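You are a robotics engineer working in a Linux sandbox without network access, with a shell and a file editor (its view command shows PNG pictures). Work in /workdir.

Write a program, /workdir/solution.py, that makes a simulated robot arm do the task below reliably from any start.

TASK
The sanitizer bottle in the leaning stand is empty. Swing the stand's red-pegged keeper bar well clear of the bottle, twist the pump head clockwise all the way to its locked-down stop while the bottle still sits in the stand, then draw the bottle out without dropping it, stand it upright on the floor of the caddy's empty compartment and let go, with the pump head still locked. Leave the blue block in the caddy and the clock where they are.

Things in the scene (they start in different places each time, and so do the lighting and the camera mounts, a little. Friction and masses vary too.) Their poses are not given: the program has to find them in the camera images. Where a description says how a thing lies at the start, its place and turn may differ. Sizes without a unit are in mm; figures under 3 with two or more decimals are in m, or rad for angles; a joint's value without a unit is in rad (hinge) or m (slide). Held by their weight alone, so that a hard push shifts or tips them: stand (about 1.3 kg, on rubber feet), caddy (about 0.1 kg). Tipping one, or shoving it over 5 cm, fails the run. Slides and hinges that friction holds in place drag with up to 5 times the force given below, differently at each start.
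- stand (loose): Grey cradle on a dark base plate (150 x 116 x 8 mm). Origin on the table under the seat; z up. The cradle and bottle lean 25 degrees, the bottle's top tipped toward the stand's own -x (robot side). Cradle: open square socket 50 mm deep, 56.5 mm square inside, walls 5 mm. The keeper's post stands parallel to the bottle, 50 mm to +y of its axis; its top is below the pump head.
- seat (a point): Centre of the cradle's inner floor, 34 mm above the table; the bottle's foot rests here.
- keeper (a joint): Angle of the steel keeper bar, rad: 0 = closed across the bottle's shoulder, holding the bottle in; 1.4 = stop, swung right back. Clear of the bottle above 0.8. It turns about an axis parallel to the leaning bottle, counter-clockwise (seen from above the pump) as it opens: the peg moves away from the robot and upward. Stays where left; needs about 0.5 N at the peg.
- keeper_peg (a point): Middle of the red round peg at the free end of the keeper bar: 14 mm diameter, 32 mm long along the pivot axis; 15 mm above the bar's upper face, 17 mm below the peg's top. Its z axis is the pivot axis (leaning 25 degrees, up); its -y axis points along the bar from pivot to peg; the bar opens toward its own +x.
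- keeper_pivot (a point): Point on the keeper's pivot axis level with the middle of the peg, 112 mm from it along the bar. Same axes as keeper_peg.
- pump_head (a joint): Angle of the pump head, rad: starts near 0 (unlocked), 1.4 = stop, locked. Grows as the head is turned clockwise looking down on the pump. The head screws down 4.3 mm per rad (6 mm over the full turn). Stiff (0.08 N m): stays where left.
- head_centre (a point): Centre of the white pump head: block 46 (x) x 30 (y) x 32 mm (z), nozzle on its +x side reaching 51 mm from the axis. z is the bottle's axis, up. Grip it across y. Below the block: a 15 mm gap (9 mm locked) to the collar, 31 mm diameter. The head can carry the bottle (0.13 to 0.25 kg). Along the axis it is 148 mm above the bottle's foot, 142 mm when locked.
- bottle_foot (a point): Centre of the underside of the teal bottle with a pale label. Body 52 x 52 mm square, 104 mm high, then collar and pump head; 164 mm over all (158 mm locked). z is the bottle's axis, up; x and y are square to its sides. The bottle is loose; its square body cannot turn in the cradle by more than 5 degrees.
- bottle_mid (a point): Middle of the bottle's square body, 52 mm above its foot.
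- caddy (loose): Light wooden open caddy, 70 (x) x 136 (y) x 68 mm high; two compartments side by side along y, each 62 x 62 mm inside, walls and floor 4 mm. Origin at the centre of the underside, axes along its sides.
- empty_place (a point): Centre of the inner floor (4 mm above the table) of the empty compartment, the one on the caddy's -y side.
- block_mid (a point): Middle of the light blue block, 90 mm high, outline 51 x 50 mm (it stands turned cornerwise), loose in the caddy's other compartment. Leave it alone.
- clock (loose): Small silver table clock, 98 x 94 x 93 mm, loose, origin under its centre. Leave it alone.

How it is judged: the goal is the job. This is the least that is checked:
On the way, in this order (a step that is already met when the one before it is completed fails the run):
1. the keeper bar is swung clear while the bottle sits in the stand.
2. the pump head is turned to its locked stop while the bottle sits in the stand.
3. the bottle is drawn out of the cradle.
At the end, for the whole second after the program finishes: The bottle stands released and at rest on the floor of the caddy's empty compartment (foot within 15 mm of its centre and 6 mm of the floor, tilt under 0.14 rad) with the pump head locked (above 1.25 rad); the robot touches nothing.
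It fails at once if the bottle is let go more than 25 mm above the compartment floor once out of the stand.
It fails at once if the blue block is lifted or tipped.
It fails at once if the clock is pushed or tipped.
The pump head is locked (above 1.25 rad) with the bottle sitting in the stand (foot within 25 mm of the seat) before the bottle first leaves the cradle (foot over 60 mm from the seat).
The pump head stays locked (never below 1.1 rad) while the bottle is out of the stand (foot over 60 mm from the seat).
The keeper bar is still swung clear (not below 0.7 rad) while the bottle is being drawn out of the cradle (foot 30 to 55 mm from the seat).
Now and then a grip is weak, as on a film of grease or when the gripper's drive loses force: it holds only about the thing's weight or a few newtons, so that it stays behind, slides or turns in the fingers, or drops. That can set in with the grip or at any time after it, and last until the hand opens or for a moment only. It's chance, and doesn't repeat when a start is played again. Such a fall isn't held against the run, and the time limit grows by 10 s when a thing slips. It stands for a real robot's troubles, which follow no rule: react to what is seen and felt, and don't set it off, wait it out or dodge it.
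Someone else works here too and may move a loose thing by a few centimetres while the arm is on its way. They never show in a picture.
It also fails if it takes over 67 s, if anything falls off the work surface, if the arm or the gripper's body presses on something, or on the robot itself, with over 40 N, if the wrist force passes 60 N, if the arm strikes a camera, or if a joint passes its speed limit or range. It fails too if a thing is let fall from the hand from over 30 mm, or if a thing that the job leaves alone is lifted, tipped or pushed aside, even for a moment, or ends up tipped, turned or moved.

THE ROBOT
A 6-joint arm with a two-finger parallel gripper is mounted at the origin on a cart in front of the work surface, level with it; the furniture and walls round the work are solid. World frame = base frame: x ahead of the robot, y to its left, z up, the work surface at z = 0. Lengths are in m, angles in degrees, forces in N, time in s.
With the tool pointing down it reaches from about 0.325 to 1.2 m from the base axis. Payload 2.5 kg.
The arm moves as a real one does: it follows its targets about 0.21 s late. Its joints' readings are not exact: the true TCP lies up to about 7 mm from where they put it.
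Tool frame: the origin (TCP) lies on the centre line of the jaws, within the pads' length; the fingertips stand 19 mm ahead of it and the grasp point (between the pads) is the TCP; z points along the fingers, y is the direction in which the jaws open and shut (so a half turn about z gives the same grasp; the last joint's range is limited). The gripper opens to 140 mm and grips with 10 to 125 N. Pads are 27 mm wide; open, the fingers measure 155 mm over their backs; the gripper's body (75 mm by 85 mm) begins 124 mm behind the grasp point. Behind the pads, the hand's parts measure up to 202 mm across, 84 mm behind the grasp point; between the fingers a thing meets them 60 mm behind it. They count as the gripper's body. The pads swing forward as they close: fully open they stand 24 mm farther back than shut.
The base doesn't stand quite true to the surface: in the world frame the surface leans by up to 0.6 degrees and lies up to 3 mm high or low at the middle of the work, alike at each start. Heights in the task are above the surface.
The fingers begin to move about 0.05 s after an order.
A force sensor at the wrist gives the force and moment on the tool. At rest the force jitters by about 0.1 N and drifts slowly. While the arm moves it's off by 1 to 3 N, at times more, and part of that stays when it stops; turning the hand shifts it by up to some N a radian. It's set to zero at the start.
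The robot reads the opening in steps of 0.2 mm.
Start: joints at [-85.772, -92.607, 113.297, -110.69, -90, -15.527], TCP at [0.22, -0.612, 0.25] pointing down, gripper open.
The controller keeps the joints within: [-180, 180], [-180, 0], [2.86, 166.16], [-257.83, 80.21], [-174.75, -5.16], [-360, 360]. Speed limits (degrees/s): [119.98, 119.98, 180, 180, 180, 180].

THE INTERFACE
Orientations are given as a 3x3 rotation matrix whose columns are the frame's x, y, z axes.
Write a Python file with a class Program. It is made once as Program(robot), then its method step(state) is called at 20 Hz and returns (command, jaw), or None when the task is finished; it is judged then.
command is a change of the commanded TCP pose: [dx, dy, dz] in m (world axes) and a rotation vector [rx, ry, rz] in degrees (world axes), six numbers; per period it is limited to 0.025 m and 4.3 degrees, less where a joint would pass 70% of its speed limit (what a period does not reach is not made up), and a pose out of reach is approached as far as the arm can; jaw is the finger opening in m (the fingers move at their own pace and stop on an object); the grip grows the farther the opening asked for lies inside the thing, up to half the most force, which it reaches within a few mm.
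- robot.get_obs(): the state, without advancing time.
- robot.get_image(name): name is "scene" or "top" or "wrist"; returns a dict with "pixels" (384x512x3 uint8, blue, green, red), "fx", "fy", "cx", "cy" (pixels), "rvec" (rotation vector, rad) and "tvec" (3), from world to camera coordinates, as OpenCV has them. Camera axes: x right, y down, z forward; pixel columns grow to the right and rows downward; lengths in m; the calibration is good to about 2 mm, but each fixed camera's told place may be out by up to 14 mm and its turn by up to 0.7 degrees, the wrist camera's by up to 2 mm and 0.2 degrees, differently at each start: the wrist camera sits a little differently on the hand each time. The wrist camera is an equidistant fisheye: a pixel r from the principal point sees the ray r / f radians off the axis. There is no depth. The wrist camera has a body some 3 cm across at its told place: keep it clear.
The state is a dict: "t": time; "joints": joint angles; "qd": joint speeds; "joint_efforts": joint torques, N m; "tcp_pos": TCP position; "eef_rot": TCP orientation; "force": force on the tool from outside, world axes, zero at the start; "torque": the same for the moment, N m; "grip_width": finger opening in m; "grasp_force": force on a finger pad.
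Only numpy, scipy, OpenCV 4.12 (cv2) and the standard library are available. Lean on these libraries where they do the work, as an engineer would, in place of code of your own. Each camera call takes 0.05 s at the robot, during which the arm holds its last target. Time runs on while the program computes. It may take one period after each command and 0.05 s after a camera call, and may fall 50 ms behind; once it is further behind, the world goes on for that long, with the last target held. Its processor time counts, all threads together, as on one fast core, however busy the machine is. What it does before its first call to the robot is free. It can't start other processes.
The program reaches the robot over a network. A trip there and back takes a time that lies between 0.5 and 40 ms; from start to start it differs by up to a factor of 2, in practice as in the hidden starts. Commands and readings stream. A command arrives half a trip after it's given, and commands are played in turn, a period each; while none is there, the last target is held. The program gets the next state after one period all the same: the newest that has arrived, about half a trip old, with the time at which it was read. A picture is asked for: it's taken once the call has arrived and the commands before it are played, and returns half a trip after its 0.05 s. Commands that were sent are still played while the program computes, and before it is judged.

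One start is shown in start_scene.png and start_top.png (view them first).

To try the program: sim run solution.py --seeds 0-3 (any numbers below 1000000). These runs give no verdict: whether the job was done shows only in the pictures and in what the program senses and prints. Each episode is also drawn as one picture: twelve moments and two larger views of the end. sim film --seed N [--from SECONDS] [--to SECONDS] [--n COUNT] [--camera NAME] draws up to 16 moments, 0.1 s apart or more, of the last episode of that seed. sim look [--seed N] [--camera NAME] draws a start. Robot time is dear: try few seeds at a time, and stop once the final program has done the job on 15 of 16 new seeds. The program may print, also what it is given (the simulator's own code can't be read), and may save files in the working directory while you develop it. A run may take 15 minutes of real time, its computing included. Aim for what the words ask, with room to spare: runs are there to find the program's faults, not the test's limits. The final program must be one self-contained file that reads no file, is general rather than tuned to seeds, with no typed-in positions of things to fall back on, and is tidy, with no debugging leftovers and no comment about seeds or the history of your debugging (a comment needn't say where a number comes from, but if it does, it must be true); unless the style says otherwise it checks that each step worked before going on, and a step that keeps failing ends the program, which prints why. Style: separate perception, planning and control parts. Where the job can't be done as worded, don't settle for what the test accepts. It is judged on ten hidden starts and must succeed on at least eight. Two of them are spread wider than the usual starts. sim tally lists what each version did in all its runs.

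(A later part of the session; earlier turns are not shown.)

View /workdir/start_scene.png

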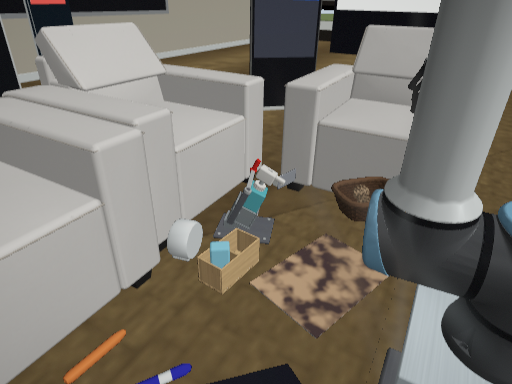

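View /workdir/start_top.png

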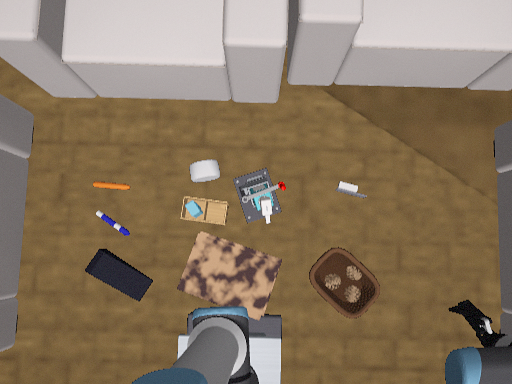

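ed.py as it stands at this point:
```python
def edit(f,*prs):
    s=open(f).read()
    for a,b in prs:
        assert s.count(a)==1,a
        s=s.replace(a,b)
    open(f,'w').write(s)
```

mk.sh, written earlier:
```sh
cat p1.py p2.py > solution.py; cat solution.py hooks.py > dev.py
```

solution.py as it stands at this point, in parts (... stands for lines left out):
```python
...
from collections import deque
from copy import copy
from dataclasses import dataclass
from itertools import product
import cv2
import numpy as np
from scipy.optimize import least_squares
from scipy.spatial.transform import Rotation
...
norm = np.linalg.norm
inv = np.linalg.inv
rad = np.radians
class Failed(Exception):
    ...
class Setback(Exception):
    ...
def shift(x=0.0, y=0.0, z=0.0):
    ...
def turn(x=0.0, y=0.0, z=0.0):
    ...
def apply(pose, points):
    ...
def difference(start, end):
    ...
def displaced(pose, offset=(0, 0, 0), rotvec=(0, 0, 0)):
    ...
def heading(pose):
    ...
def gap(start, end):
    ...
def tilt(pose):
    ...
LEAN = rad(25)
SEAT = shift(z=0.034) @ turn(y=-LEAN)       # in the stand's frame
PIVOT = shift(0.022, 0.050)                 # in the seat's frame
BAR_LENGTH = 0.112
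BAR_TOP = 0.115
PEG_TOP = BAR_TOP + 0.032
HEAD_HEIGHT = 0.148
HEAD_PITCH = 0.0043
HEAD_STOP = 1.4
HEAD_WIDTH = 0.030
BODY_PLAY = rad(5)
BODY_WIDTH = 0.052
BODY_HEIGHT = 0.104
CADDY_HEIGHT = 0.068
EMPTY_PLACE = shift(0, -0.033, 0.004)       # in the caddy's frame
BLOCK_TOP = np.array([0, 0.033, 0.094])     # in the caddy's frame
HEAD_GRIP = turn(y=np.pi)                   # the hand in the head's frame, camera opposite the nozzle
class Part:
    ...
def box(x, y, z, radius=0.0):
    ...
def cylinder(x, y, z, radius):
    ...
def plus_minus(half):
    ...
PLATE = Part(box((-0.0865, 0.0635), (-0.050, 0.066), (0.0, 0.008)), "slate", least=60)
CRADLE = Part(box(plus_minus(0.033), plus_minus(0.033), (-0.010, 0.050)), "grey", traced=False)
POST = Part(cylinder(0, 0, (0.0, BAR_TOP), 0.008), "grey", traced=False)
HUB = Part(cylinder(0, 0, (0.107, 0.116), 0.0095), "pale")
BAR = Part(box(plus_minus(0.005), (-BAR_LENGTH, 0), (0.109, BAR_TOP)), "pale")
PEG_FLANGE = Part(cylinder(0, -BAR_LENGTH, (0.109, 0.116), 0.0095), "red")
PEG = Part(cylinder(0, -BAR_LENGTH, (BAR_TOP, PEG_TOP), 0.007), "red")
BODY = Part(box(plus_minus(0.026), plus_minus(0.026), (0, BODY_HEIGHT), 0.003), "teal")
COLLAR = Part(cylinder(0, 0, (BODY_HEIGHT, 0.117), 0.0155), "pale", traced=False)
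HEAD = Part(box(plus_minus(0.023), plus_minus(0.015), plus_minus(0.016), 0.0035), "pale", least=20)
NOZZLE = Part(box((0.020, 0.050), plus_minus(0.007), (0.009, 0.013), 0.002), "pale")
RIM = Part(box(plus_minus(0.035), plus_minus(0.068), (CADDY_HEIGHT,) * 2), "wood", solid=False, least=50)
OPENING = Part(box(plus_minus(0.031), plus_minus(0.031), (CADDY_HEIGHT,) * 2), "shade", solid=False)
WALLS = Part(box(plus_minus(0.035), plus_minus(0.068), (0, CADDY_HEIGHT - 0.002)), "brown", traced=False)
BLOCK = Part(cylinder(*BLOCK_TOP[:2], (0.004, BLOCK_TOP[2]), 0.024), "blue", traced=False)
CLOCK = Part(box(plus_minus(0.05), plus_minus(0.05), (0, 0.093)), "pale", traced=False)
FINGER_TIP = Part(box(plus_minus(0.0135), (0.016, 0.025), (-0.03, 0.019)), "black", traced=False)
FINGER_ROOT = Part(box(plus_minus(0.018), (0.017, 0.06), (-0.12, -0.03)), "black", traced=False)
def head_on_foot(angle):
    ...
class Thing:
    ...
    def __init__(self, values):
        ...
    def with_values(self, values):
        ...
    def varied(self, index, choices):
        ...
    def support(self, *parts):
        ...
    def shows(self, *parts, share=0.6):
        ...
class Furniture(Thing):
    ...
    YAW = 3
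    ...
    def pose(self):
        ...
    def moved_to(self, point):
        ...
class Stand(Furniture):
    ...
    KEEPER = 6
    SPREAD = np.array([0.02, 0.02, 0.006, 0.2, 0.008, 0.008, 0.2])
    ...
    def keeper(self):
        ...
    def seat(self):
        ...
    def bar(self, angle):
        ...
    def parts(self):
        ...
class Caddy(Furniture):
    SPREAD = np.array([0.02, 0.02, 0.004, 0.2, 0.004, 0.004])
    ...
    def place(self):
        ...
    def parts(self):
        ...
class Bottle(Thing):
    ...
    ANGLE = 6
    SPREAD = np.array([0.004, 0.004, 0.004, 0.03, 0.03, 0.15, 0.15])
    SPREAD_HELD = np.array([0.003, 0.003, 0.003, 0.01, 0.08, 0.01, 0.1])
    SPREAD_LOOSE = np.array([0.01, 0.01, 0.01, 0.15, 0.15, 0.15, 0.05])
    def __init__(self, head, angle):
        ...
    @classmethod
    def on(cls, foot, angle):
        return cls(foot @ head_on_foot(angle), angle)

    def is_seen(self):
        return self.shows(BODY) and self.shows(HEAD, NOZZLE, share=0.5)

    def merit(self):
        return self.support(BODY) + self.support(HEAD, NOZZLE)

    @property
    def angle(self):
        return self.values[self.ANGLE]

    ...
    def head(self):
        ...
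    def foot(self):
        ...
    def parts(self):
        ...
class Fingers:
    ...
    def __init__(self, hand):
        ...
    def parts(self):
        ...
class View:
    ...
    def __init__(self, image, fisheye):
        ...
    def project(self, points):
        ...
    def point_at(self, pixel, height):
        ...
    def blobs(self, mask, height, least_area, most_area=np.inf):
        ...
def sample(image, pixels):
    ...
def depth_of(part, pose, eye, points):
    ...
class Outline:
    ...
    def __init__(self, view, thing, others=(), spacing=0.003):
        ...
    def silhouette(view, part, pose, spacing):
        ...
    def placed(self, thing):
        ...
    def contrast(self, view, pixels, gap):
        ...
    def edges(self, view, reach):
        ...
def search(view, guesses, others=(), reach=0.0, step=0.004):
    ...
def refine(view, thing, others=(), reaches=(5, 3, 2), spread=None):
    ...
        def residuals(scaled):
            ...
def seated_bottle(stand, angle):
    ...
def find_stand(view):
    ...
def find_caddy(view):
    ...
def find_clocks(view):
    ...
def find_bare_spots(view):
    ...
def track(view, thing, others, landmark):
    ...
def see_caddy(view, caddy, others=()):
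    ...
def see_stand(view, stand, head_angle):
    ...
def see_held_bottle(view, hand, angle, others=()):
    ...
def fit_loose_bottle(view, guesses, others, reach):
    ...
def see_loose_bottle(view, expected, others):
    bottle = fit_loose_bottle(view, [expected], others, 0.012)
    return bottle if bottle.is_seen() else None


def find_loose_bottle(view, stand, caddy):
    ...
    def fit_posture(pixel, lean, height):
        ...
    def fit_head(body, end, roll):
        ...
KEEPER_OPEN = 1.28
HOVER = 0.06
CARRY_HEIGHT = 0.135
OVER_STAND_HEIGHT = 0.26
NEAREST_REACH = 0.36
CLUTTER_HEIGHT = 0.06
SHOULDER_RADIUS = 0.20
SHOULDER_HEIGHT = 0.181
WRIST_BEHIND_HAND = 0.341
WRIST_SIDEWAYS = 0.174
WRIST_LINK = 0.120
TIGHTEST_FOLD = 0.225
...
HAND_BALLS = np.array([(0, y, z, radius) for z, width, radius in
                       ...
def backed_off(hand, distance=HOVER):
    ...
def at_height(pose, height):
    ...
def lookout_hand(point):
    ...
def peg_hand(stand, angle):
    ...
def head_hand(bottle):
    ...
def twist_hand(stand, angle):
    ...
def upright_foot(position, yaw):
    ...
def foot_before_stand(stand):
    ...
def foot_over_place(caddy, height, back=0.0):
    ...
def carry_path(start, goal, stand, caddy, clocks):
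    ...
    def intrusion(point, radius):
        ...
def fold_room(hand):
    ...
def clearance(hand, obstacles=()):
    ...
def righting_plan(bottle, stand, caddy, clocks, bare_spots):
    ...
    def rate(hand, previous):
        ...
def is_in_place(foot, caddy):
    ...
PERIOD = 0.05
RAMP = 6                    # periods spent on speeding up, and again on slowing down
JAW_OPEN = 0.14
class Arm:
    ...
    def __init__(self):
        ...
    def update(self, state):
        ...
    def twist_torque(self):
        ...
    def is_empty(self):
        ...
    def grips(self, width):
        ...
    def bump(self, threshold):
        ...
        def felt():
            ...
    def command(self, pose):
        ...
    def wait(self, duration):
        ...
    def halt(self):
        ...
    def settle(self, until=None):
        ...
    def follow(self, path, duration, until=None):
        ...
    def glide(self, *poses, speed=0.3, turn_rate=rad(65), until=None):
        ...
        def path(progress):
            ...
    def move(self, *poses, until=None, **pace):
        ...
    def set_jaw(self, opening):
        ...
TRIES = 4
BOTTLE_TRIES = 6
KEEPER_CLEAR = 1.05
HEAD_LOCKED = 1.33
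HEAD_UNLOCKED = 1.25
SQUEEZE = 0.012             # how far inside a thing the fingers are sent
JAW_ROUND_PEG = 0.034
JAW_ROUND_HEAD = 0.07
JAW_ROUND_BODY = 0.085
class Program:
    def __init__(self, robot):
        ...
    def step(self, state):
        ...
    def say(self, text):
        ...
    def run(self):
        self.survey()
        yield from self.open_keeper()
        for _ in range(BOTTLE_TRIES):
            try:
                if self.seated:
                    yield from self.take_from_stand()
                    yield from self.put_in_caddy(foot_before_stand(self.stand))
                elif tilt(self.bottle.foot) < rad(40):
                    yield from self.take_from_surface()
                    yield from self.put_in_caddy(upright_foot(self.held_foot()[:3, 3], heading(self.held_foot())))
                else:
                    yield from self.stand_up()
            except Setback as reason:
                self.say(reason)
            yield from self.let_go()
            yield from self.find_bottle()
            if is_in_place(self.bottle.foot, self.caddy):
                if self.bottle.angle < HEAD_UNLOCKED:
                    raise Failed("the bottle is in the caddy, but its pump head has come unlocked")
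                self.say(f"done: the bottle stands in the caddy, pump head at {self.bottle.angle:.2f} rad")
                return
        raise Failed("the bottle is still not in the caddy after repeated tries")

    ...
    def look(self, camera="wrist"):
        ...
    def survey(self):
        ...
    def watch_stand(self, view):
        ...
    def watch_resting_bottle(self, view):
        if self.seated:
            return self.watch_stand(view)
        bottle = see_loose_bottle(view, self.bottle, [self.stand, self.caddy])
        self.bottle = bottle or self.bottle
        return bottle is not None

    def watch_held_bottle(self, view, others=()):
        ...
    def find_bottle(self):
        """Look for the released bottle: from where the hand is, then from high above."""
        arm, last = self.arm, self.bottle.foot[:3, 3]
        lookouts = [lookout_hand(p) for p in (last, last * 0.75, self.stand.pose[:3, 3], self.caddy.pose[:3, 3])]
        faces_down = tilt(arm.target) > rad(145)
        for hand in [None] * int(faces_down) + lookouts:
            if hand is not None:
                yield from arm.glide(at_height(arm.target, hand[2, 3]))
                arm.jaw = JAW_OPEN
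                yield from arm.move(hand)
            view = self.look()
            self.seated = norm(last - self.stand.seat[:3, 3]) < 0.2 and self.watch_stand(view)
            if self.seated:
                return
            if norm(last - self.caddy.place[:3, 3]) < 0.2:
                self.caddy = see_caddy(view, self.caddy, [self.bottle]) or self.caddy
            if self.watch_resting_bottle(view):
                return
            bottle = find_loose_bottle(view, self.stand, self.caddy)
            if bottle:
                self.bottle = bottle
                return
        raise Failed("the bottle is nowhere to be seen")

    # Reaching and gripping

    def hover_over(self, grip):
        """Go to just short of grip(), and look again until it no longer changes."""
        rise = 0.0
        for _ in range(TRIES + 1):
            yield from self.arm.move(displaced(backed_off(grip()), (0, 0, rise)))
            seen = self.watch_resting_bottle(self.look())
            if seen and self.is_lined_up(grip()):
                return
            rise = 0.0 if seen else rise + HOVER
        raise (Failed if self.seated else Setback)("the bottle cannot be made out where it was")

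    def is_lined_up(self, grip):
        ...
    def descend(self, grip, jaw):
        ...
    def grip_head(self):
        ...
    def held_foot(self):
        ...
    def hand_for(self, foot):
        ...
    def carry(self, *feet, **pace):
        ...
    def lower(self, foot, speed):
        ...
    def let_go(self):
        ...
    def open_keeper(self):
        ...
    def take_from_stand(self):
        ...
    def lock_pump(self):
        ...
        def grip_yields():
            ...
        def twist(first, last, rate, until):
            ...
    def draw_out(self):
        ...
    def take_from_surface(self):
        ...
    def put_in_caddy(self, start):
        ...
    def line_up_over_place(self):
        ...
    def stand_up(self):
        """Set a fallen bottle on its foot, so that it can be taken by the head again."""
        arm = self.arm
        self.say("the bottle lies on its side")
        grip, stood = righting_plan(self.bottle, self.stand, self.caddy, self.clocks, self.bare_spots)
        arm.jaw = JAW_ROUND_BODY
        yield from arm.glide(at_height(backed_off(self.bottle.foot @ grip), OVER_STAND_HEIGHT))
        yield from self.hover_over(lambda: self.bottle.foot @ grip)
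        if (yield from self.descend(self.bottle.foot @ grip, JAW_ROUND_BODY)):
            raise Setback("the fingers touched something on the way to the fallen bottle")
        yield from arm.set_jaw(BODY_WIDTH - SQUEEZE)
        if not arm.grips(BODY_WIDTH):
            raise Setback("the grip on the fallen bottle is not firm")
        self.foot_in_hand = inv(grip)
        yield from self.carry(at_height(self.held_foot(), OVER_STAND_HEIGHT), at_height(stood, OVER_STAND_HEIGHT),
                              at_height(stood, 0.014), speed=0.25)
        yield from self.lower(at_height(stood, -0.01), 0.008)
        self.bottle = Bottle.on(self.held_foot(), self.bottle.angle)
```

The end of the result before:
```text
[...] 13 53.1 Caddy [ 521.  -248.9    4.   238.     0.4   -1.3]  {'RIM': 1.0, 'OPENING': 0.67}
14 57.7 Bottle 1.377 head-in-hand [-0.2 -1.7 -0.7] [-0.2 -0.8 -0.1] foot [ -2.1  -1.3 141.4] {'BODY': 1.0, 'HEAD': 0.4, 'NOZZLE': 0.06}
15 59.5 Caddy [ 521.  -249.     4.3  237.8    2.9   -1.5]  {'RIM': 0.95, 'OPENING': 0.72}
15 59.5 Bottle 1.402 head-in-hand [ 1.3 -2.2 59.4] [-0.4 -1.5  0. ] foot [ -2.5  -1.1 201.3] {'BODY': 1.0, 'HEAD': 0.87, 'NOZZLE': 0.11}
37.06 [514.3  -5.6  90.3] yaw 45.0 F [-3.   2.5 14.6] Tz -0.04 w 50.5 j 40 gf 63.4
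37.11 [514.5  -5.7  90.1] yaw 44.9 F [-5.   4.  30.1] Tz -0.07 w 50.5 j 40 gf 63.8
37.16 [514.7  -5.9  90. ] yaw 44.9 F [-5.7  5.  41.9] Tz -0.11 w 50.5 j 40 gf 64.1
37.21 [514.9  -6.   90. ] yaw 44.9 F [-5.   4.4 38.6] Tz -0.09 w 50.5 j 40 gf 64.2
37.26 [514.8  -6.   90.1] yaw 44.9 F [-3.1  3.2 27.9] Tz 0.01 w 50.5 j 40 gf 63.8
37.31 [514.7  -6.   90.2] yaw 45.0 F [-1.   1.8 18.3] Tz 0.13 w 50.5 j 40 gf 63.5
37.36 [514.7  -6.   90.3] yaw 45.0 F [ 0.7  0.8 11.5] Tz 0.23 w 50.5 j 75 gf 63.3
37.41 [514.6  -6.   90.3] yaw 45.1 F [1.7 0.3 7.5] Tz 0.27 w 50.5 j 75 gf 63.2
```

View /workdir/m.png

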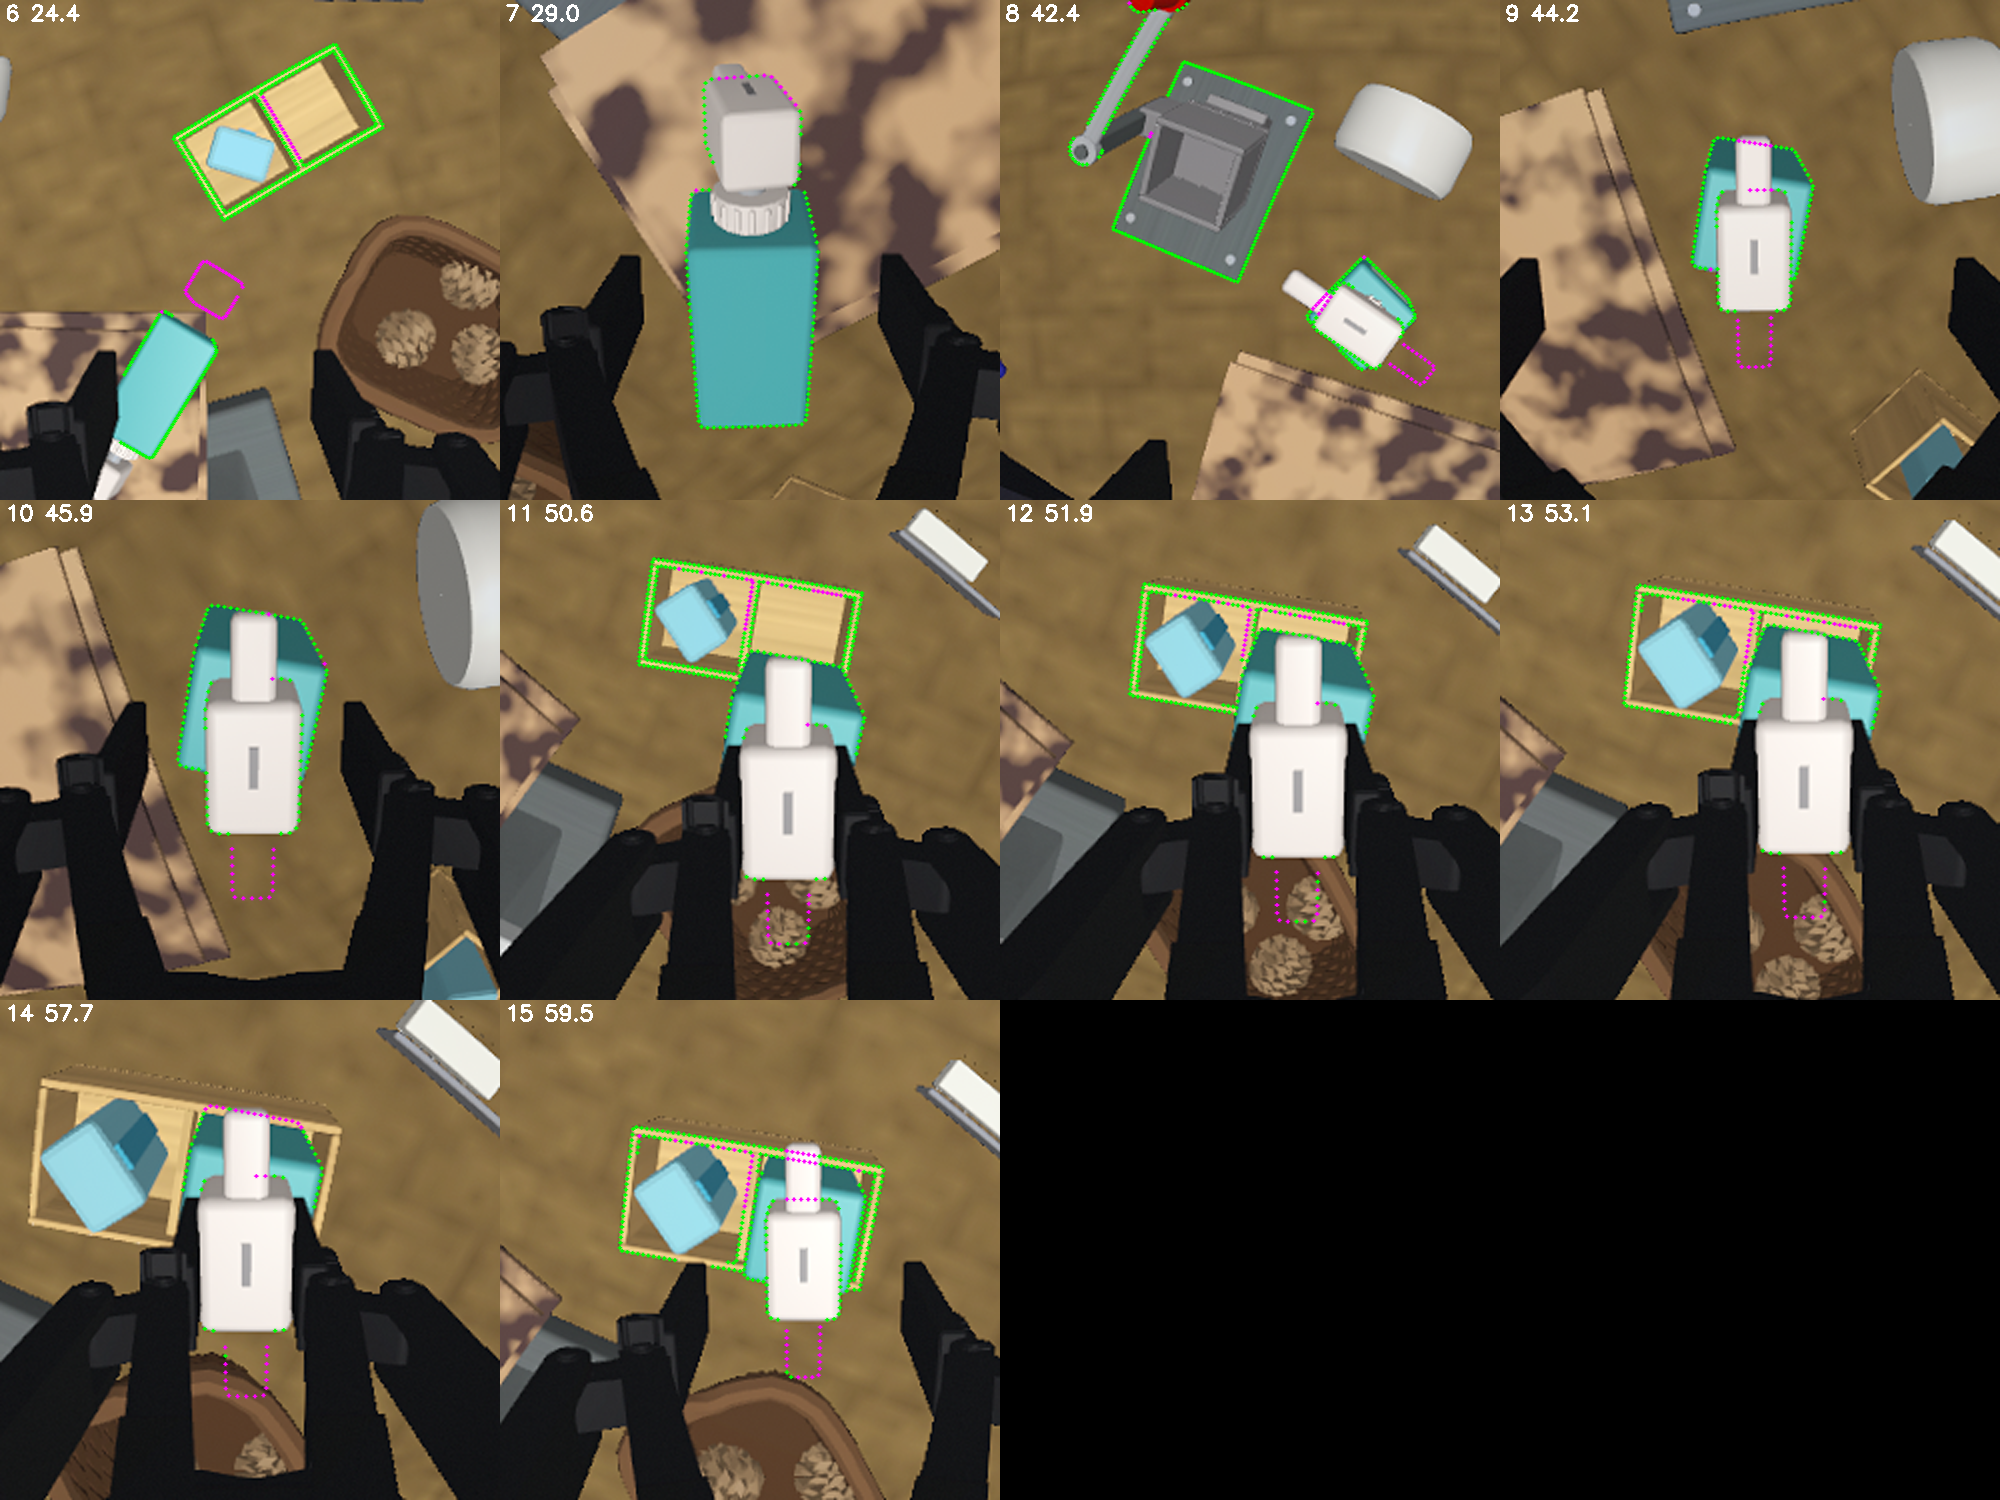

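```bash
cd /workdir; python3 - <<'E'
from ed import edit
edit('p1.py',("    ANGLE = 6\n",""),("self.values[self.ANGLE]","self.values[6]"),
('''    def merit(self):
''','''    def is_upright(self):
        return tilt(self.foot) < rad(40)

    def merit(self):
'''))
edit('p2.py',('''    bottle = fit_loose_bottle(view, [expected], others, 0.012)
''','''    """The bottle about where it is expected; once it stands, its nozzle may prove to point the other way."""
    rolls = (0, np.pi) if expected.is_upright() else (0,)
    guesses = [Bottle.on(expected.foot @ turn(z=roll), expected.angle) for roll in rolls]
    bottle = fit_loose_bottle(view, guesses, others, 0.012)
'''),
("elif tilt(self.bottle.foot) < rad(40):","elif self.bottle.is_upright():"),
('''        yield from self.carry(at_height(self.held_foot(), OVER_STAND_HEIGHT), at_height(stood, OVER_STAND_HEIGHT),
                              at_height(stood, 0.014), speed=0.25)
        yield from self.lower(at_height(stood, -0.01), 0.008)
''','''        surface = self.stand.pose[2, 3]
        yield from self.carry(at_height(self.held_foot(), OVER_STAND_HEIGHT), at_height(stood, OVER_STAND_HEIGHT),
                              at_height(stood, surface + 0.012), speed=0.25)
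        yield from self.lower(at_height(stood, surface - 0.01), 0.004)
'''),
('''        raise (Failed if self.seated else Setback)("the bottle cannot be made out where it was")''','''        if self.seated:
            raise Failed("the stand and the bottle in it cannot be made out")
        raise Setback("the bottle cannot be made out where it was")'''),
('''        faces_down = tilt(arm.target) > rad(145)
        for hand in [None] * int(faces_down) + lookouts:
            if hand is not None:
                yield from arm.glide(at_height(arm.target, hand[2, 3]))
                arm.jaw = JAW_OPEN
                yield from arm.move(hand)
            view = self.look()
            self.seated = norm(last - self.stand.seat[:3, 3]) < 0.2 and self.watch_stand(view)
            if self.seated:
                return
            if norm(last - self.caddy.place[:3, 3]) < 0.2:
                self.caddy = see_caddy(view, self.caddy, [self.bottle]) or self.caddy
            if self.watch_resting_bottle(view):
                return
            bottle = find_loose_bottle(view, self.stand, self.caddy)
            if bottle:
                self.bottle = bottle
                return
        raise Failed("the bottle is nowhere to be seen")
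''','''        faces_down = tilt(arm.target) > rad(145)
        if faces_down and self.spot_bottle(last):
            return
        for hand in lookouts:
            yield from arm.glide(at_height(arm.target, hand[2, 3]))
            arm.jaw = JAW_OPEN
            yield from arm.move(hand)
            if self.spot_bottle(last):
                return
        raise Failed("the bottle is nowhere to be seen")

    def spot_bottle(self, last):
        """Look in the stand, at the bottle's last place, and then anywhere in the picture."""
        view = self.look()
        self.seated = norm(last - self.stand.seat[:3, 3]) < 0.2 and self.watch_stand(view)
        if self.seated:
            return True
        if norm(last - self.caddy.place[:3, 3]) < 0.2:
            self.caddy = see_caddy(view, self.caddy, [self.bottle]) or self.caddy
        if self.watch_resting_bottle(view):
            return True
        bottle = find_loose_bottle(view, self.stand, self.caddy)
        self.bottle = bottle or self.bottle
        return bottle is not None
'''))
E
sh mk.sh; sed -n 385,800p solution.py; awk 'length>120' solution.py; python3 - <<'E'
import re
s=open('/workdir/solution.py').read()
for n in set(re.findall(r'^\s*(?:def |class )(\w+)|^([A-Z_]+) =',s,re.M)):
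    n=n[0] or n[1]
    if len(re.findall(r'\b'+n+r'\b',s))<2: print('unused',n)
E
```

```bash
cd /workdir; sim run solution.py --seeds 100-107
```

```text
        corners = part.points[ring]
        sides = np.diff(corners, axis=0)
        distance = np.r_[0, np.cumsum(norm(np.diff(flat[ring], axis=0), axis=1))]
        stations = np.arange(0.5, distance[-1] * seen[:, 2].mean() / spacing) * spacing / seen[:, 2].mean()
        side, fraction = np.divmod(np.interp(stations, distance, np.arange(len(ring))), 1)
        side = np.minimum(side.astype(int), len(sides) - 1)
        tangents = sides[side] / norm(sides[side], axis=1, keepdims=True)
        return corners[side] + fraction[:, None] * sides[side], tangents @ pose[:3, :3].T

    def placed(self, thing):
        poses = np.array([pose for _, pose in thing.parts()])[self.owner]
        return np.einsum("nij,nj->ni", poses[:, :3, :3], self.local) + poses[:, :3, 3]

    def contrast(self, view, pixels, gap):
        """Cue just inside minus cue just outside, for an array (points, trials, 2) of pixels."""
        result = np.zeros(pixels.shape[:2], np.float32)
        for cue in set(self.cue):
            rows = self.cue == cue
            step = gap * self.normals[rows, None]
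            result[rows] = sample(view.cues[cue], pixels[rows] - step) - sample(view.cues[cue], pixels[rows] + step)
        return result

    def edges(self, view, reach):
        """For each point, the offset along its normal of the best edge, and whether there is one."""
        offsets = np.arange(-reach, reach + 0.01, 0.25)
        trials = self.pixels[:, None] + offsets[:, None] * self.normals[:, None]
        contrast = self.contrast(view, trials, 0.75)
        peak = np.zeros(contrast.shape, bool)
        peak[:, 1:-1] = (contrast[:, 1:-1] >= contrast[:, :-2]) & (contrast[:, 1:-1] > contrast[:, 2:])
        merit = peak * np.clip(contrast, 0, 60) * np.exp(-0.5 * (offsets / reach * 1.5) ** 2)
        best = merit.argmax(1)
        around = np.abs(offsets - offsets[best, None]) <= 1
        top = contrast[np.arange(len(best)), best]
        weights = around * np.maximum(contrast - 0.6 * top[:, None], 0) + 1e-9
        return weights @ offsets / weights.sum(1), (merit.max(1) > 0) & (top > 12)


def search(view, guesses, others=(), reach=0.0, step=0.004):
    """The guess, shifted over the surface by up to the reach, whose outline best fits the picture."""
    ticks = np.arange(-round(reach / step), round(reach / step) + 1) * step
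    shifts = np.array(list(product(ticks, ticks, [0])))
    best, best_score = guesses[0], -np.inf
    for guess in guesses:
        outline = Outline(view, guess, others, spacing=0.006)
        if not len(outline.world):
            continue
        pixels = view.project(outline.world[:, None] + shifts)
        scores = np.tanh(outline.contrast(view, pixels, 1.5) / 40).sum(0) / (len(pixels) + 30)
        if scores.max() > best_score:
            best_score = scores.max()
            best = guess.with_values(np.r_[guess.values[:3] + shifts[scores.argmax()], guess.values[3:]])
    return best


def refine(view, thing, others=(), reaches=(5, 3, 2), spread=None):
    """Fit a thing's values to the edges near its outline and note which of them it then matches."""
    prior = thing.values
    spread = thing.SPREAD if spread is None else spread
    for reach in reaches:
        outline = Outline(view, thing, others)
        if len(outline.world) < 10:
            break
        offsets, found = outline.edges(view, reach)
        targets = outline.pixels + offsets[:, None] * outline.normals

        def residuals(scaled):
            pixels = view.project(outline.placed(thing.with_values(prior + scaled * spread)))
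            misses = found * ((pixels - targets) * outline.normals).sum(1) / (reach / 4)
            return np.r_[np.sign(misses) * np.sqrt(np.log1p(misses ** 2)), scaled]

        fit = least_squares(residuals, (thing.values - prior) / spread, max_nfev=6, xtol=1e-3, ftol=1e-3)
        thing = thing.with_values(prior + fit.x * spread)
    outline = Outline(view, thing, others)
    matched = np.zeros(len(outline.world), bool)
    if len(matched):
        offsets, found = outline.edges(view, 2)
        matched = found & (np.abs(offsets) < 1.1)
    thing.matches = {part: matched[outline.part_of == part] for part, _ in thing.parts() if part.traced}
    return thing


def seated_bottle(stand, angle):
    """The bottle as it rests in the cradle, against the low wall."""
    return Bottle.on(stand.seat @ turn(y=-0.035), angle)


def find_stand(view):
    """Look for the stand round the red blobs of a picture from above."""
    red = view.cues["red"]
    peg_on_bar = np.array([0, -BAR_LENGTH, PEG_TOP - 0.016])
    turned = Stand(np.r_[np.zeros(6), 0.05]).varied(Stand.YAW, rad(np.arange(-84, 85, 6)))
    guesses = [stand.moved_to(peg - apply(stand.bar(stand.keeper), peg_on_bar))
               for peg in view.blobs((red > 50) & (red > 0.5 * view.pixels[..., 2]), 0.16, 8)[:4]
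               for stand in turned]
    if not guesses:
        return None
    stand = search(view, guesses, reach=0.016)
    stand = refine(view, stand, [seated_bottle(stand, 0)])
    return stand if stand.shows(PLATE) else None


def find_caddy(view):
    """Look for the caddy round the blue blobs of a picture from above."""
    turned = Caddy(np.zeros(6)).varied(Caddy.YAW, rad(np.arange(-90, 91, 6)))
    guesses = [caddy.moved_to(block - apply(caddy.pose, BLOCK_TOP))
               for block in view.blobs(view.cues["teal"] > 30, BLOCK_TOP[2], 40)[:4]
               for caddy in turned]
    if not guesses:
        return None
    caddy = refine(view, search(view, guesses, reach=0.012, step=0.003), reaches=(2, 2))
    return caddy if caddy.shows(RIM) else None


def find_clocks(view):
    """Centres of the pale things of about the clock's size in a picture from above."""
    pale = (view.cues["pale"] > 140) & (view.cues["slate"] > -35)
    broad = cv2.morphologyEx(pale.astype(np.uint8), cv2.MORPH_OPEN, np.ones((13, 13), np.uint8))
    return view.blobs(broad, 0.07, 200, 1500)


def find_bare_spots(view):
    """Points within easy reach round which a picture from above shows only the surface's own colour."""
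    ticks = np.arange(-0.8, 0.81, 0.005)
    grid = np.stack(np.meshgrid(ticks[ticks > 0], ticks, [0], indexing="ij"), axis=-1)[:, :, 0]
    colours = sample(cv2.cvtColor(cv2.blur(view.pixels, (3, 3)), cv2.COLOR_BGR2LAB), view.project(grid))
    in_reach = np.abs(norm(grid, axis=2) - 0.57) < 0.15
    usual = (np.abs(colours - np.median(colours[in_reach], axis=0)) < (35, 6, 9)).all(axis=2)
    room = 0.005 * cv2.distanceTransform(usual.astype(np.uint8), cv2.DIST_L2, 3)
    return grid[::8, ::8][(in_reach & (room > 0.06))[::8, ::8]]


def track(view, thing, others, landmark):
    """Fit a standing thing near its last place, or farther off if it has been moved."""
    level = thing.with_values(np.r_[thing.values[:2], 0, thing.values[3], 0, 0, thing.values[6:]])
    for reach, turns, share in ((0.018, (-3, 0, 3), 0.88), (0.072, range(-24, 25, 4), 0.65)):
        guesses = level.varied(thing.YAW, thing.values[thing.YAW] + rad(turns))
        found = search(view, guesses, others(thing), reach, step=0.003)
        found = refine(view, found, others(found), (4, 2, 2))
        if found.shows(landmark, share=share):
            return found
    return None


def see_caddy(view, caddy, others=()):
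    return track(view, caddy, lambda _: others, RIM)


def see_stand(view, stand, head_angle):
    """The stand and the bottle in it; None for one that is not seen."""
    stand = track(view, stand, lambda s: [seated_bottle(s, head_angle)], PLATE)
    if stand is None:
        return None, None
    others = [seated_bottle(stand, head_angle)]
    stand = search(view, stand.varied(Stand.KEEPER, np.r_[stand.keeper, np.arange(0, 1.41, 0.04)]), others)
    stand = refine(view, stand, others, (3, 2))
    guesses = [seated_bottle(stand, angle) for angle in np.arange(-0.1, 1.51, 0.1)]
    bottle = refine(view, search(view, guesses, [stand], 0.004, 0.002), [stand])
    return stand, bottle if bottle.is_seen() else None


def see_held_bottle(view, hand, angle, others=()):
    """The bottle held by its head, which may have slid or swung between the pads."""
    others = [*others, Fingers(hand)]
    bottle = refine(view, Bottle(hand @ HEAD_GRIP, angle), others, (5, 3, 2), Bottle.SPREAD_HELD)
    if not (bottle.shows(BODY, share=0.85) and bottle.shows(HEAD, NOZZLE, share=0.7)):
        guesses = [Bottle(hand @ turn(y=swing) @ shift(z=slide) @ HEAD_GRIP, angle)
                   for slide in np.arange(-0.004, 0.033, 0.004) for swing in rad(np.arange(-24, 25, 3))]
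        slipped = refine(view, search(view, guesses, others), others, (5, 3, 2), Bottle.SPREAD_HELD)
        bottle = max(bottle, slipped, key=Bottle.merit)
    return bottle if bottle.is_seen() else None


def fit_loose_bottle(view, guesses, others, reach):
    return refine(view, search(view, guesses, others, reach), others, (8, 5, 3, 2), Bottle.SPREAD_LOOSE)


def see_loose_bottle(view, expected, others):
    """The bottle about where it is expected; once it stands, its nozzle may prove to point the other way."""
    rolls = (0, np.pi) if expected.is_upright() else (0,)
    guesses = [Bottle.on(expected.foot @ turn(z=roll), expected.angle) for roll in rolls]
    bottle = fit_loose_bottle(view, guesses, others, 0.012)
    return bottle if bottle.is_seen() else None


def find_loose_bottle(view, stand, caddy):
    """Fit the body to the teal blobs that are not the block, then see which way round the head is."""
    teal = (view.cues["teal"] > 25).astype(np.uint8)
    block = cv2.convexHull(view.project(apply(caddy.pose, BLOCK.points)).astype(np.int32))
    cv2.fillConvexPoly(teal, block, 0)
    teal = cv2.morphologyEx(teal, cv2.MORPH_OPEN, np.ones((3, 3), np.uint8))
    teal = cv2.morphologyEx(teal, cv2.MORPH_CLOSE, np.ones((15, 15), np.uint8))
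    to_foot = shift(z=-BODY_HEIGHT / 2)
    others = [stand, caddy]

    def fit_posture(pixel, lean, height):
        middle = shift(*view.point_at(pixel, height + 0.01)[:2], height)
        guesses = [Bottle.on(middle @ turn(z=yaw) @ turn(y=lean) @ to_foot, HEAD_STOP)
                   for yaw in rad(np.arange(0, 360, 12))]
        return fit_loose_bottle(view, guesses, others, 0.024)

    def fit_head(body, end, roll):
        middle = body.foot @ inv(to_foot) @ turn(y=end) @ turn(z=roll)
        guesses = [Bottle.on(middle @ turn(y=lean) @ to_foot, HEAD_STOP) for lean in rad([0, -6, 6, -12, 12])]
        return fit_loose_bottle(view, guesses, others, 0.004)

    for centre in view.blobs(teal, 0.04, 150)[:2]:
        bodies = [fit_posture(view.project(centre), lean, height)
                  for lean, height in ((0.0, BODY_HEIGHT / 2), (rad(78), 0.04), (rad(90), 0.03))]
        body = max(bodies, key=lambda fit: fit.support(BODY))
        if not body.shows(BODY):
            continue
        bottle = max((fit_head(body, end, roll) for end in (0, np.pi) for roll in rad([0, 90, 180, 270])),
                     key=Bottle.merit)
        if bottle.is_seen():
            return bottle
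    return None


# ------------------------------------------------------------------ planning

KEEPER_OPEN = 1.28
HOVER = 0.06
CARRY_HEIGHT = 0.135
OVER_STAND_HEIGHT = 0.26
NEAREST_REACH = 0.36
CLUTTER_HEIGHT = 0.06

SHOULDER_RADIUS = 0.20
SHOULDER_HEIGHT = 0.181
WRIST_BEHIND_HAND = 0.341
WRIST_SIDEWAYS = 0.174
WRIST_LINK = 0.120
TIGHTEST_FOLD = 0.225

# Balls that cover the half-open hand and its camera: x, y, z in the hand's frame, and radius.
HAND_BALLS = np.array([(0, y, z, radius) for z, width, radius in
                       ((0, 0.045, 0.018), (-0.04, 0.055, 0.025), (-0.085, 0.07, 0.03), (-0.13, 0.03, 0.045))
                       for y in (-width, width)]
                      + [(0, 0, z, 0.06) for z in (-0.18, -0.25, -0.32)] + [(0.08, 0, -0.204, 0.03)])


def backed_off(hand, distance=HOVER):
    return hand @ shift(z=-distance)


def at_height(pose, height):
    return displaced(pose, (0, 0, height - pose[2, 3]))


def lookout_hand(point):
    """The hand high over a point, looking down with the camera on the far side."""
    bearing = np.arctan2(point[1], point[0])
    radius = max(norm(point[:2]) - 0.03, NEAREST_REACH)
    return turn(z=bearing) @ shift(radius, 0, 0.32) @ turn(x=np.pi)


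def peg_hand(stand, angle):
    """The hand with one finger before the peg and one behind it."""
    return stand.bar(angle) @ shift(0, -BAR_LENGTH, PEG_TOP - 0.003) @ turn(z=-np.pi / 2) @ turn(x=np.pi)


def head_hand(bottle):
    return bottle.head @ HEAD_GRIP


def twist_hand(stand, angle):
    """The hand on the cradle's axis, following the screw, with the bottle just off its seat."""
    return stand.seat @ shift(z=0.002) @ head_on_foot(angle) @ HEAD_GRIP


def upright_foot(position, yaw):
    return shift(*position) @ turn(z=yaw)


def foot_before_stand(stand):
    """The bottle upright in front of the cradle, where it can leave sideways."""
    return stand.pose @ shift(-0.10, 0, CARRY_HEIGHT)


def foot_over_place(caddy, height, back=0.0):
    """The foot over the empty compartment, turned so that the camera looks across the caddy."""
    return caddy.place @ shift(-back, 0, height) @ turn(z=np.pi / 2)


def carry_path(start, goal, stand, caddy, clocks):
    """Upright poses of the foot: round the keeper, and if it can be, not over the clock or the block."""
    tall = apply(stand.bar(stand.keeper), np.linspace([0, 0, BAR_TOP], [0, -BAR_LENGTH, BAR_TOP], 8))
    a, b = start[:3, 3], goal[:3, 3]
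    ticks = np.arange(-0.24, 0.25, 0.02)
    vias = (a + b) / 2 + np.array(list(product(ticks, ticks, [0])))
    vias = vias[norm(vias[:, :2], axis=1) > NEAREST_REACH]
    points = np.concatenate([np.linspace(a, vias, 15), np.linspace(vias, b, 15)])[..., :2]

    def intrusion(point, radius):
        return np.maximum(radius - norm(points - point[:2], axis=2), 0).max(0)

    cost = norm(vias - a, axis=1) + norm(vias - b, axis=1) + 4 * intrusion(apply(caddy.pose, BLOCK_TOP), 0.07)
    cost += 4 * sum(intrusion(clock, 0.12) for clock in clocks)
    cost[sum(intrusion(point, 0.07) for point in tall) > 0] = np.inf
    if np.isfinite(cost).any():
        route = [a, vias[cost.argmin()], b]
    else:
        route = [a, np.r_[a[:2], OVER_STAND_HEIGHT], np.r_[b[:2], OVER_STAND_HEIGHT], b]
    travelled = np.r_[0, np.cumsum(norm(np.diff(route, axis=0), axis=1))]
    yaws = heading(start) + difference(start, goal)[1][2] * travelled / travelled[-1]
    return [upright_foot(point, yaw) for point, yaw in zip(route[:-1], yaws)] + [goal]


def fold_room(hand):
    """How much nearer to the shoulder the wrist could come before the arm folds onto itself."""
    wrist = backed_off(hand, WRIST_BEHIND_HAND)[:3, 3]
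    radius = norm(wrist[:2])
    bearing = np.arctan2(wrist[1], wrist[0]) - np.arcsin(min(WRIST_SIDEWAYS / radius, 1))
    sideways = np.array([-np.sin(bearing), np.cos(bearing), 0])
    link = np.cross(sideways, hand[:3, 2])
    forearm_end = wrist + WRIST_LINK * link / norm(link) - WRIST_SIDEWAYS * sideways
    return min(norm(forearm_end - (0, 0, SHOULDER_HEIGHT)) - TIGHTEST_FOLD, radius - WRIST_SIDEWAYS - 0.04)


def clearance(hand, obstacles=()):
    """The least room between the hand and the obstacles, the low clutter and the arm itself."""
    centres, radii = apply(hand, HAND_BALLS[:, :3]), HAND_BALLS[:, 3]
    rear = HAND_BALLS[:, 2] < -0.15
    room = [fold_room(hand),
            (norm(centres[:, :2], axis=1) - radii).min() - SHOULDER_RADIUS,
            (centres[:, 2] - radii)[rear].min() - CLUTTER_HEIGHT]
    for points, pose in obstacles:
        local = apply(inv(pose), centres)
        room.append((norm(local - np.clip(local, points.min(0), points.max(0)), axis=1) - radii).min())
    return min(room)


def righting_plan(bottle, stand, caddy, clocks, bare_spots):
    """How to take a lying bottle by its shoulder, and where to stand it up.

    The hand slants over the bottle's upper side, so that it is above the surface both times.
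    Returns the hand's pose in the foot's frame, and the pose of the foot once it stands.
    """
    obstacles = [(part.points, pose) for part, pose in stand.parts() + caddy.parts() if part.solid]
    obstacles += [(CLOCK.points, shift(*clock[:2])) for clock in clocks]
    side = max((bottle.foot @ turn(z=k * np.pi / 2) for k in range(4)), key=lambda pose: pose[2, 0])
    spots = sorted(bare_spots, key=lambda spot: norm(spot - side[:3, 3]))[:8]

    def rate(hand, previous):
        """Room, up to what is ample, counts for more than a short way there."""
        room = min(clearance(hand, obstacles), clearance(backed_off(hand), obstacles))
        distance, angle = gap(previous, hand)
        return min(room, 0.02) - 0.002 * angle - 0.01 * distance, room

    plans = []
    for slant, flip in product(rad([45, 55, 65, 73]), (0, np.pi)):
        grip = shift(0.008, 0, 0.085) @ turn(y=slant + np.pi) @ turn(z=flip)
        take = side @ grip
        take_score, take_room = rate(take, lookout_hand(side[:3, 3]))
        if take_room < 0:
            continue
        for spot, yaw in product(spots, rad(np.arange(0, 360, 45))):
            stood = upright_foot(spot, yaw)
            put_score, put_room = rate(stood @ grip, take)
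            if put_room > 0:
                plans.append((take_score + put_score - 0.002 * slant, inv(bottle.foot) @ take,
                              stood @ inv(side) @ bottle.foot))
    if not plans:
        raise Failed("there is no room for the hand round the fallen bottle")
    return max(plans, key=lambda plan: plan[0])[1:]


def is_in_place(foot, caddy):
    offset = (inv(caddy.place) @ foot)[:3, 3]
    return norm(offset[:2]) < 0.012 and abs(offset[2]) < 0.007 and tilt(foot) < 0.1


# ------------------------------------------------------------------- control

PERIOD = 0.05
RAMP = 6                    # periods spent on speeding up, and again on slowing down
JAW_OPEN = 0.14


class Arm:
    """Motions are generators that yield one command per period.

    Those that take a condition `until` stop when it holds, and then return True.
    """

    def __init__(self):
        self.state = self.pose = self.target = None
        self.jaw = JAW_OPEN

    def update(self, state):
        self.state = state
        self.pose = shift(*state["tcp_pos"])
        self.pose[:3, :3] = state["eef_rot"]
        if self.target is None:
            self.target = self.pose

    @property
    def twist_torque(self):
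        """How hard the hand's clockwise turn about its own axis is resisted."""
        return -self.pose[:3, 2] @ self.state["torque"]

    def is_empty(self):
        return self.state["grip_width"] < self.jaw + 0.003

    def grips(self, width):
        """Whether the pads press firmly on something of this width."""
        return abs(self.state["grip_width"] - width) < 0.004 and self.state["grasp_force"] > 25

    def bump(self, threshold):
        """A condition: the force has changed within half a second, which the sensor's offset does not."""
        recent = deque(maxlen=10)

        def felt():
            recent.append(np.array(self.state["force"]))
            return norm(recent[-1] - recent[0]) > threshold
        return felt
unused Program
```

```text
seed 100: ran (35.2 s, 1.26 s of it while the program computed)
  peaks (forces smoothed over 0.04 s; joint_speed as a share of its limit): {'wrist_N': 8.32, 'joint_speed': 0.49}
  printed:
     11.4 s  keeper at 1.28 rad
     19.4 s  pump head at 1.40 rad
     21.3 s  bottle drawn out
     33.8 s  done: the bottle stands in the caddy, pump head at 1.40 rad
seed 101: ran (31.4 s, 0.68 s of it while the program computed)
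  peaks (forces smoothed over 0.04 s; joint_speed as a share of its limit): {'wrist_N': 8.68, 'joint_speed': 0.3}
  printed:
      9.5 s  keeper at 1.27 rad
     17.2 s  pump head at 1.39 rad
     19.1 s  bottle drawn out
     29.9 s  done: the bottle stands in the caddy, pump head at 1.40 rad
seed 102: ran (32.53 s, 0.57 s of it while the program computed)
  peaks (forces smoothed over 0.04 s; joint_speed as a share of its limit): {'wrist_N': 8.29, 'joint_speed': 0.44}
  printed:
     10.3 s  keeper at 1.26 rad
     17.6 s  pump head at 1.41 rad
     19.5 s  bottle drawn out
     31.2 s  done: the bottle stands in the caddy, pump head at 1.40 rad
seed 103: ran (32.44 s, 0.65 s of it while the program computed)
  peaks (forces smoothed over 0.04 s; joint_speed as a share of its limit): {'wrist_N': 8.12, 'joint_speed': 0.29}
  printed:
      9.9 s  keeper at 1.26 rad
     17.7 s  pump head at 1.39 rad
     19.6 s  bottle drawn out
     31.1 s  done: the bottle stands in the caddy, pump head at 1.40 rad
seed 104: ran (33.71 s, 0.93 s of it while the program computed)
  peaks (forces smoothed over 0.04 s; joint_speed as a share of its limit): {'wrist_N': 8.78, 'joint_speed': 0.43}
  printed:
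     10.9 s  keeper at 1.27 rad
     19.1 s  pump head at 1.40 rad
     20.9 s  bottle drawn out
     32.3 s  done: the bottle stands in the caddy, pump head at 1.40 rad
seed 105: ran (33.91 s, 0.59 s of it while the program computed)
  peaks (forces smoothed over 0.04 s; joint_speed as a share of its limit): {'wrist_N': 9.09, 'joint_speed': 0.46}
  printed:
     11.3 s  keeper at 1.25 rad
     18.8 s  pump head at 1.40 rad
     20.7 s  bottle drawn out
     32.5 s  done: the bottle stands in the caddy, pump head at 1.41 rad
seed 106: ran (31.05 s, 0.53 s of it while the program computed)
  peaks (forces smoothed over 0.04 s; joint_speed as a share of its limit): {'wrist_N': 8.81, 'joint_speed': 0.37}
  printed:
      9.2 s  keeper at 1.26 rad
     16.8 s  pump head at 1.39 rad
     18.7 s  bottle drawn out
     29.7 s  done: the bottle stands in the caddy, pump head at 1.40 rad
seed 107: ran (34.27 s, 0.59 s of it while the program computed)
  peaks (forces smoothed over 0.04 s; joint_speed as a share of its limit): {'wrist_N': 7.85, 'joint_speed': 0.5}
  printed:
     11.0 s  keeper at 1.26 rad
     19.2 s  pump head at 1.40 rad
     21.2 s  bottle drawn out
     32.9 s  done: the bottle stands in the caddy, pump head at 1.40 rad
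seed 100 drawn, picture: /workdir/pics/film_30_100.png
seed 101 drawn, picture: /workdir/pics/film_30_101.png
seed 102 drawn, picture: /workdir/pics/film_30_102.png
seed 103 drawn, picture: /workdir/pics/film_30_103.png
seed 104 drawn, picture: /workdir/pics/film_30_104.png
seed 105 drawn, picture: /workdir/pics/film_30_105.png
seed 106 drawn, picture: /workdir/pics/film_30_106.png
seed 107 drawn, picture: /workdir/pics/film_30_107.png
8 run
```

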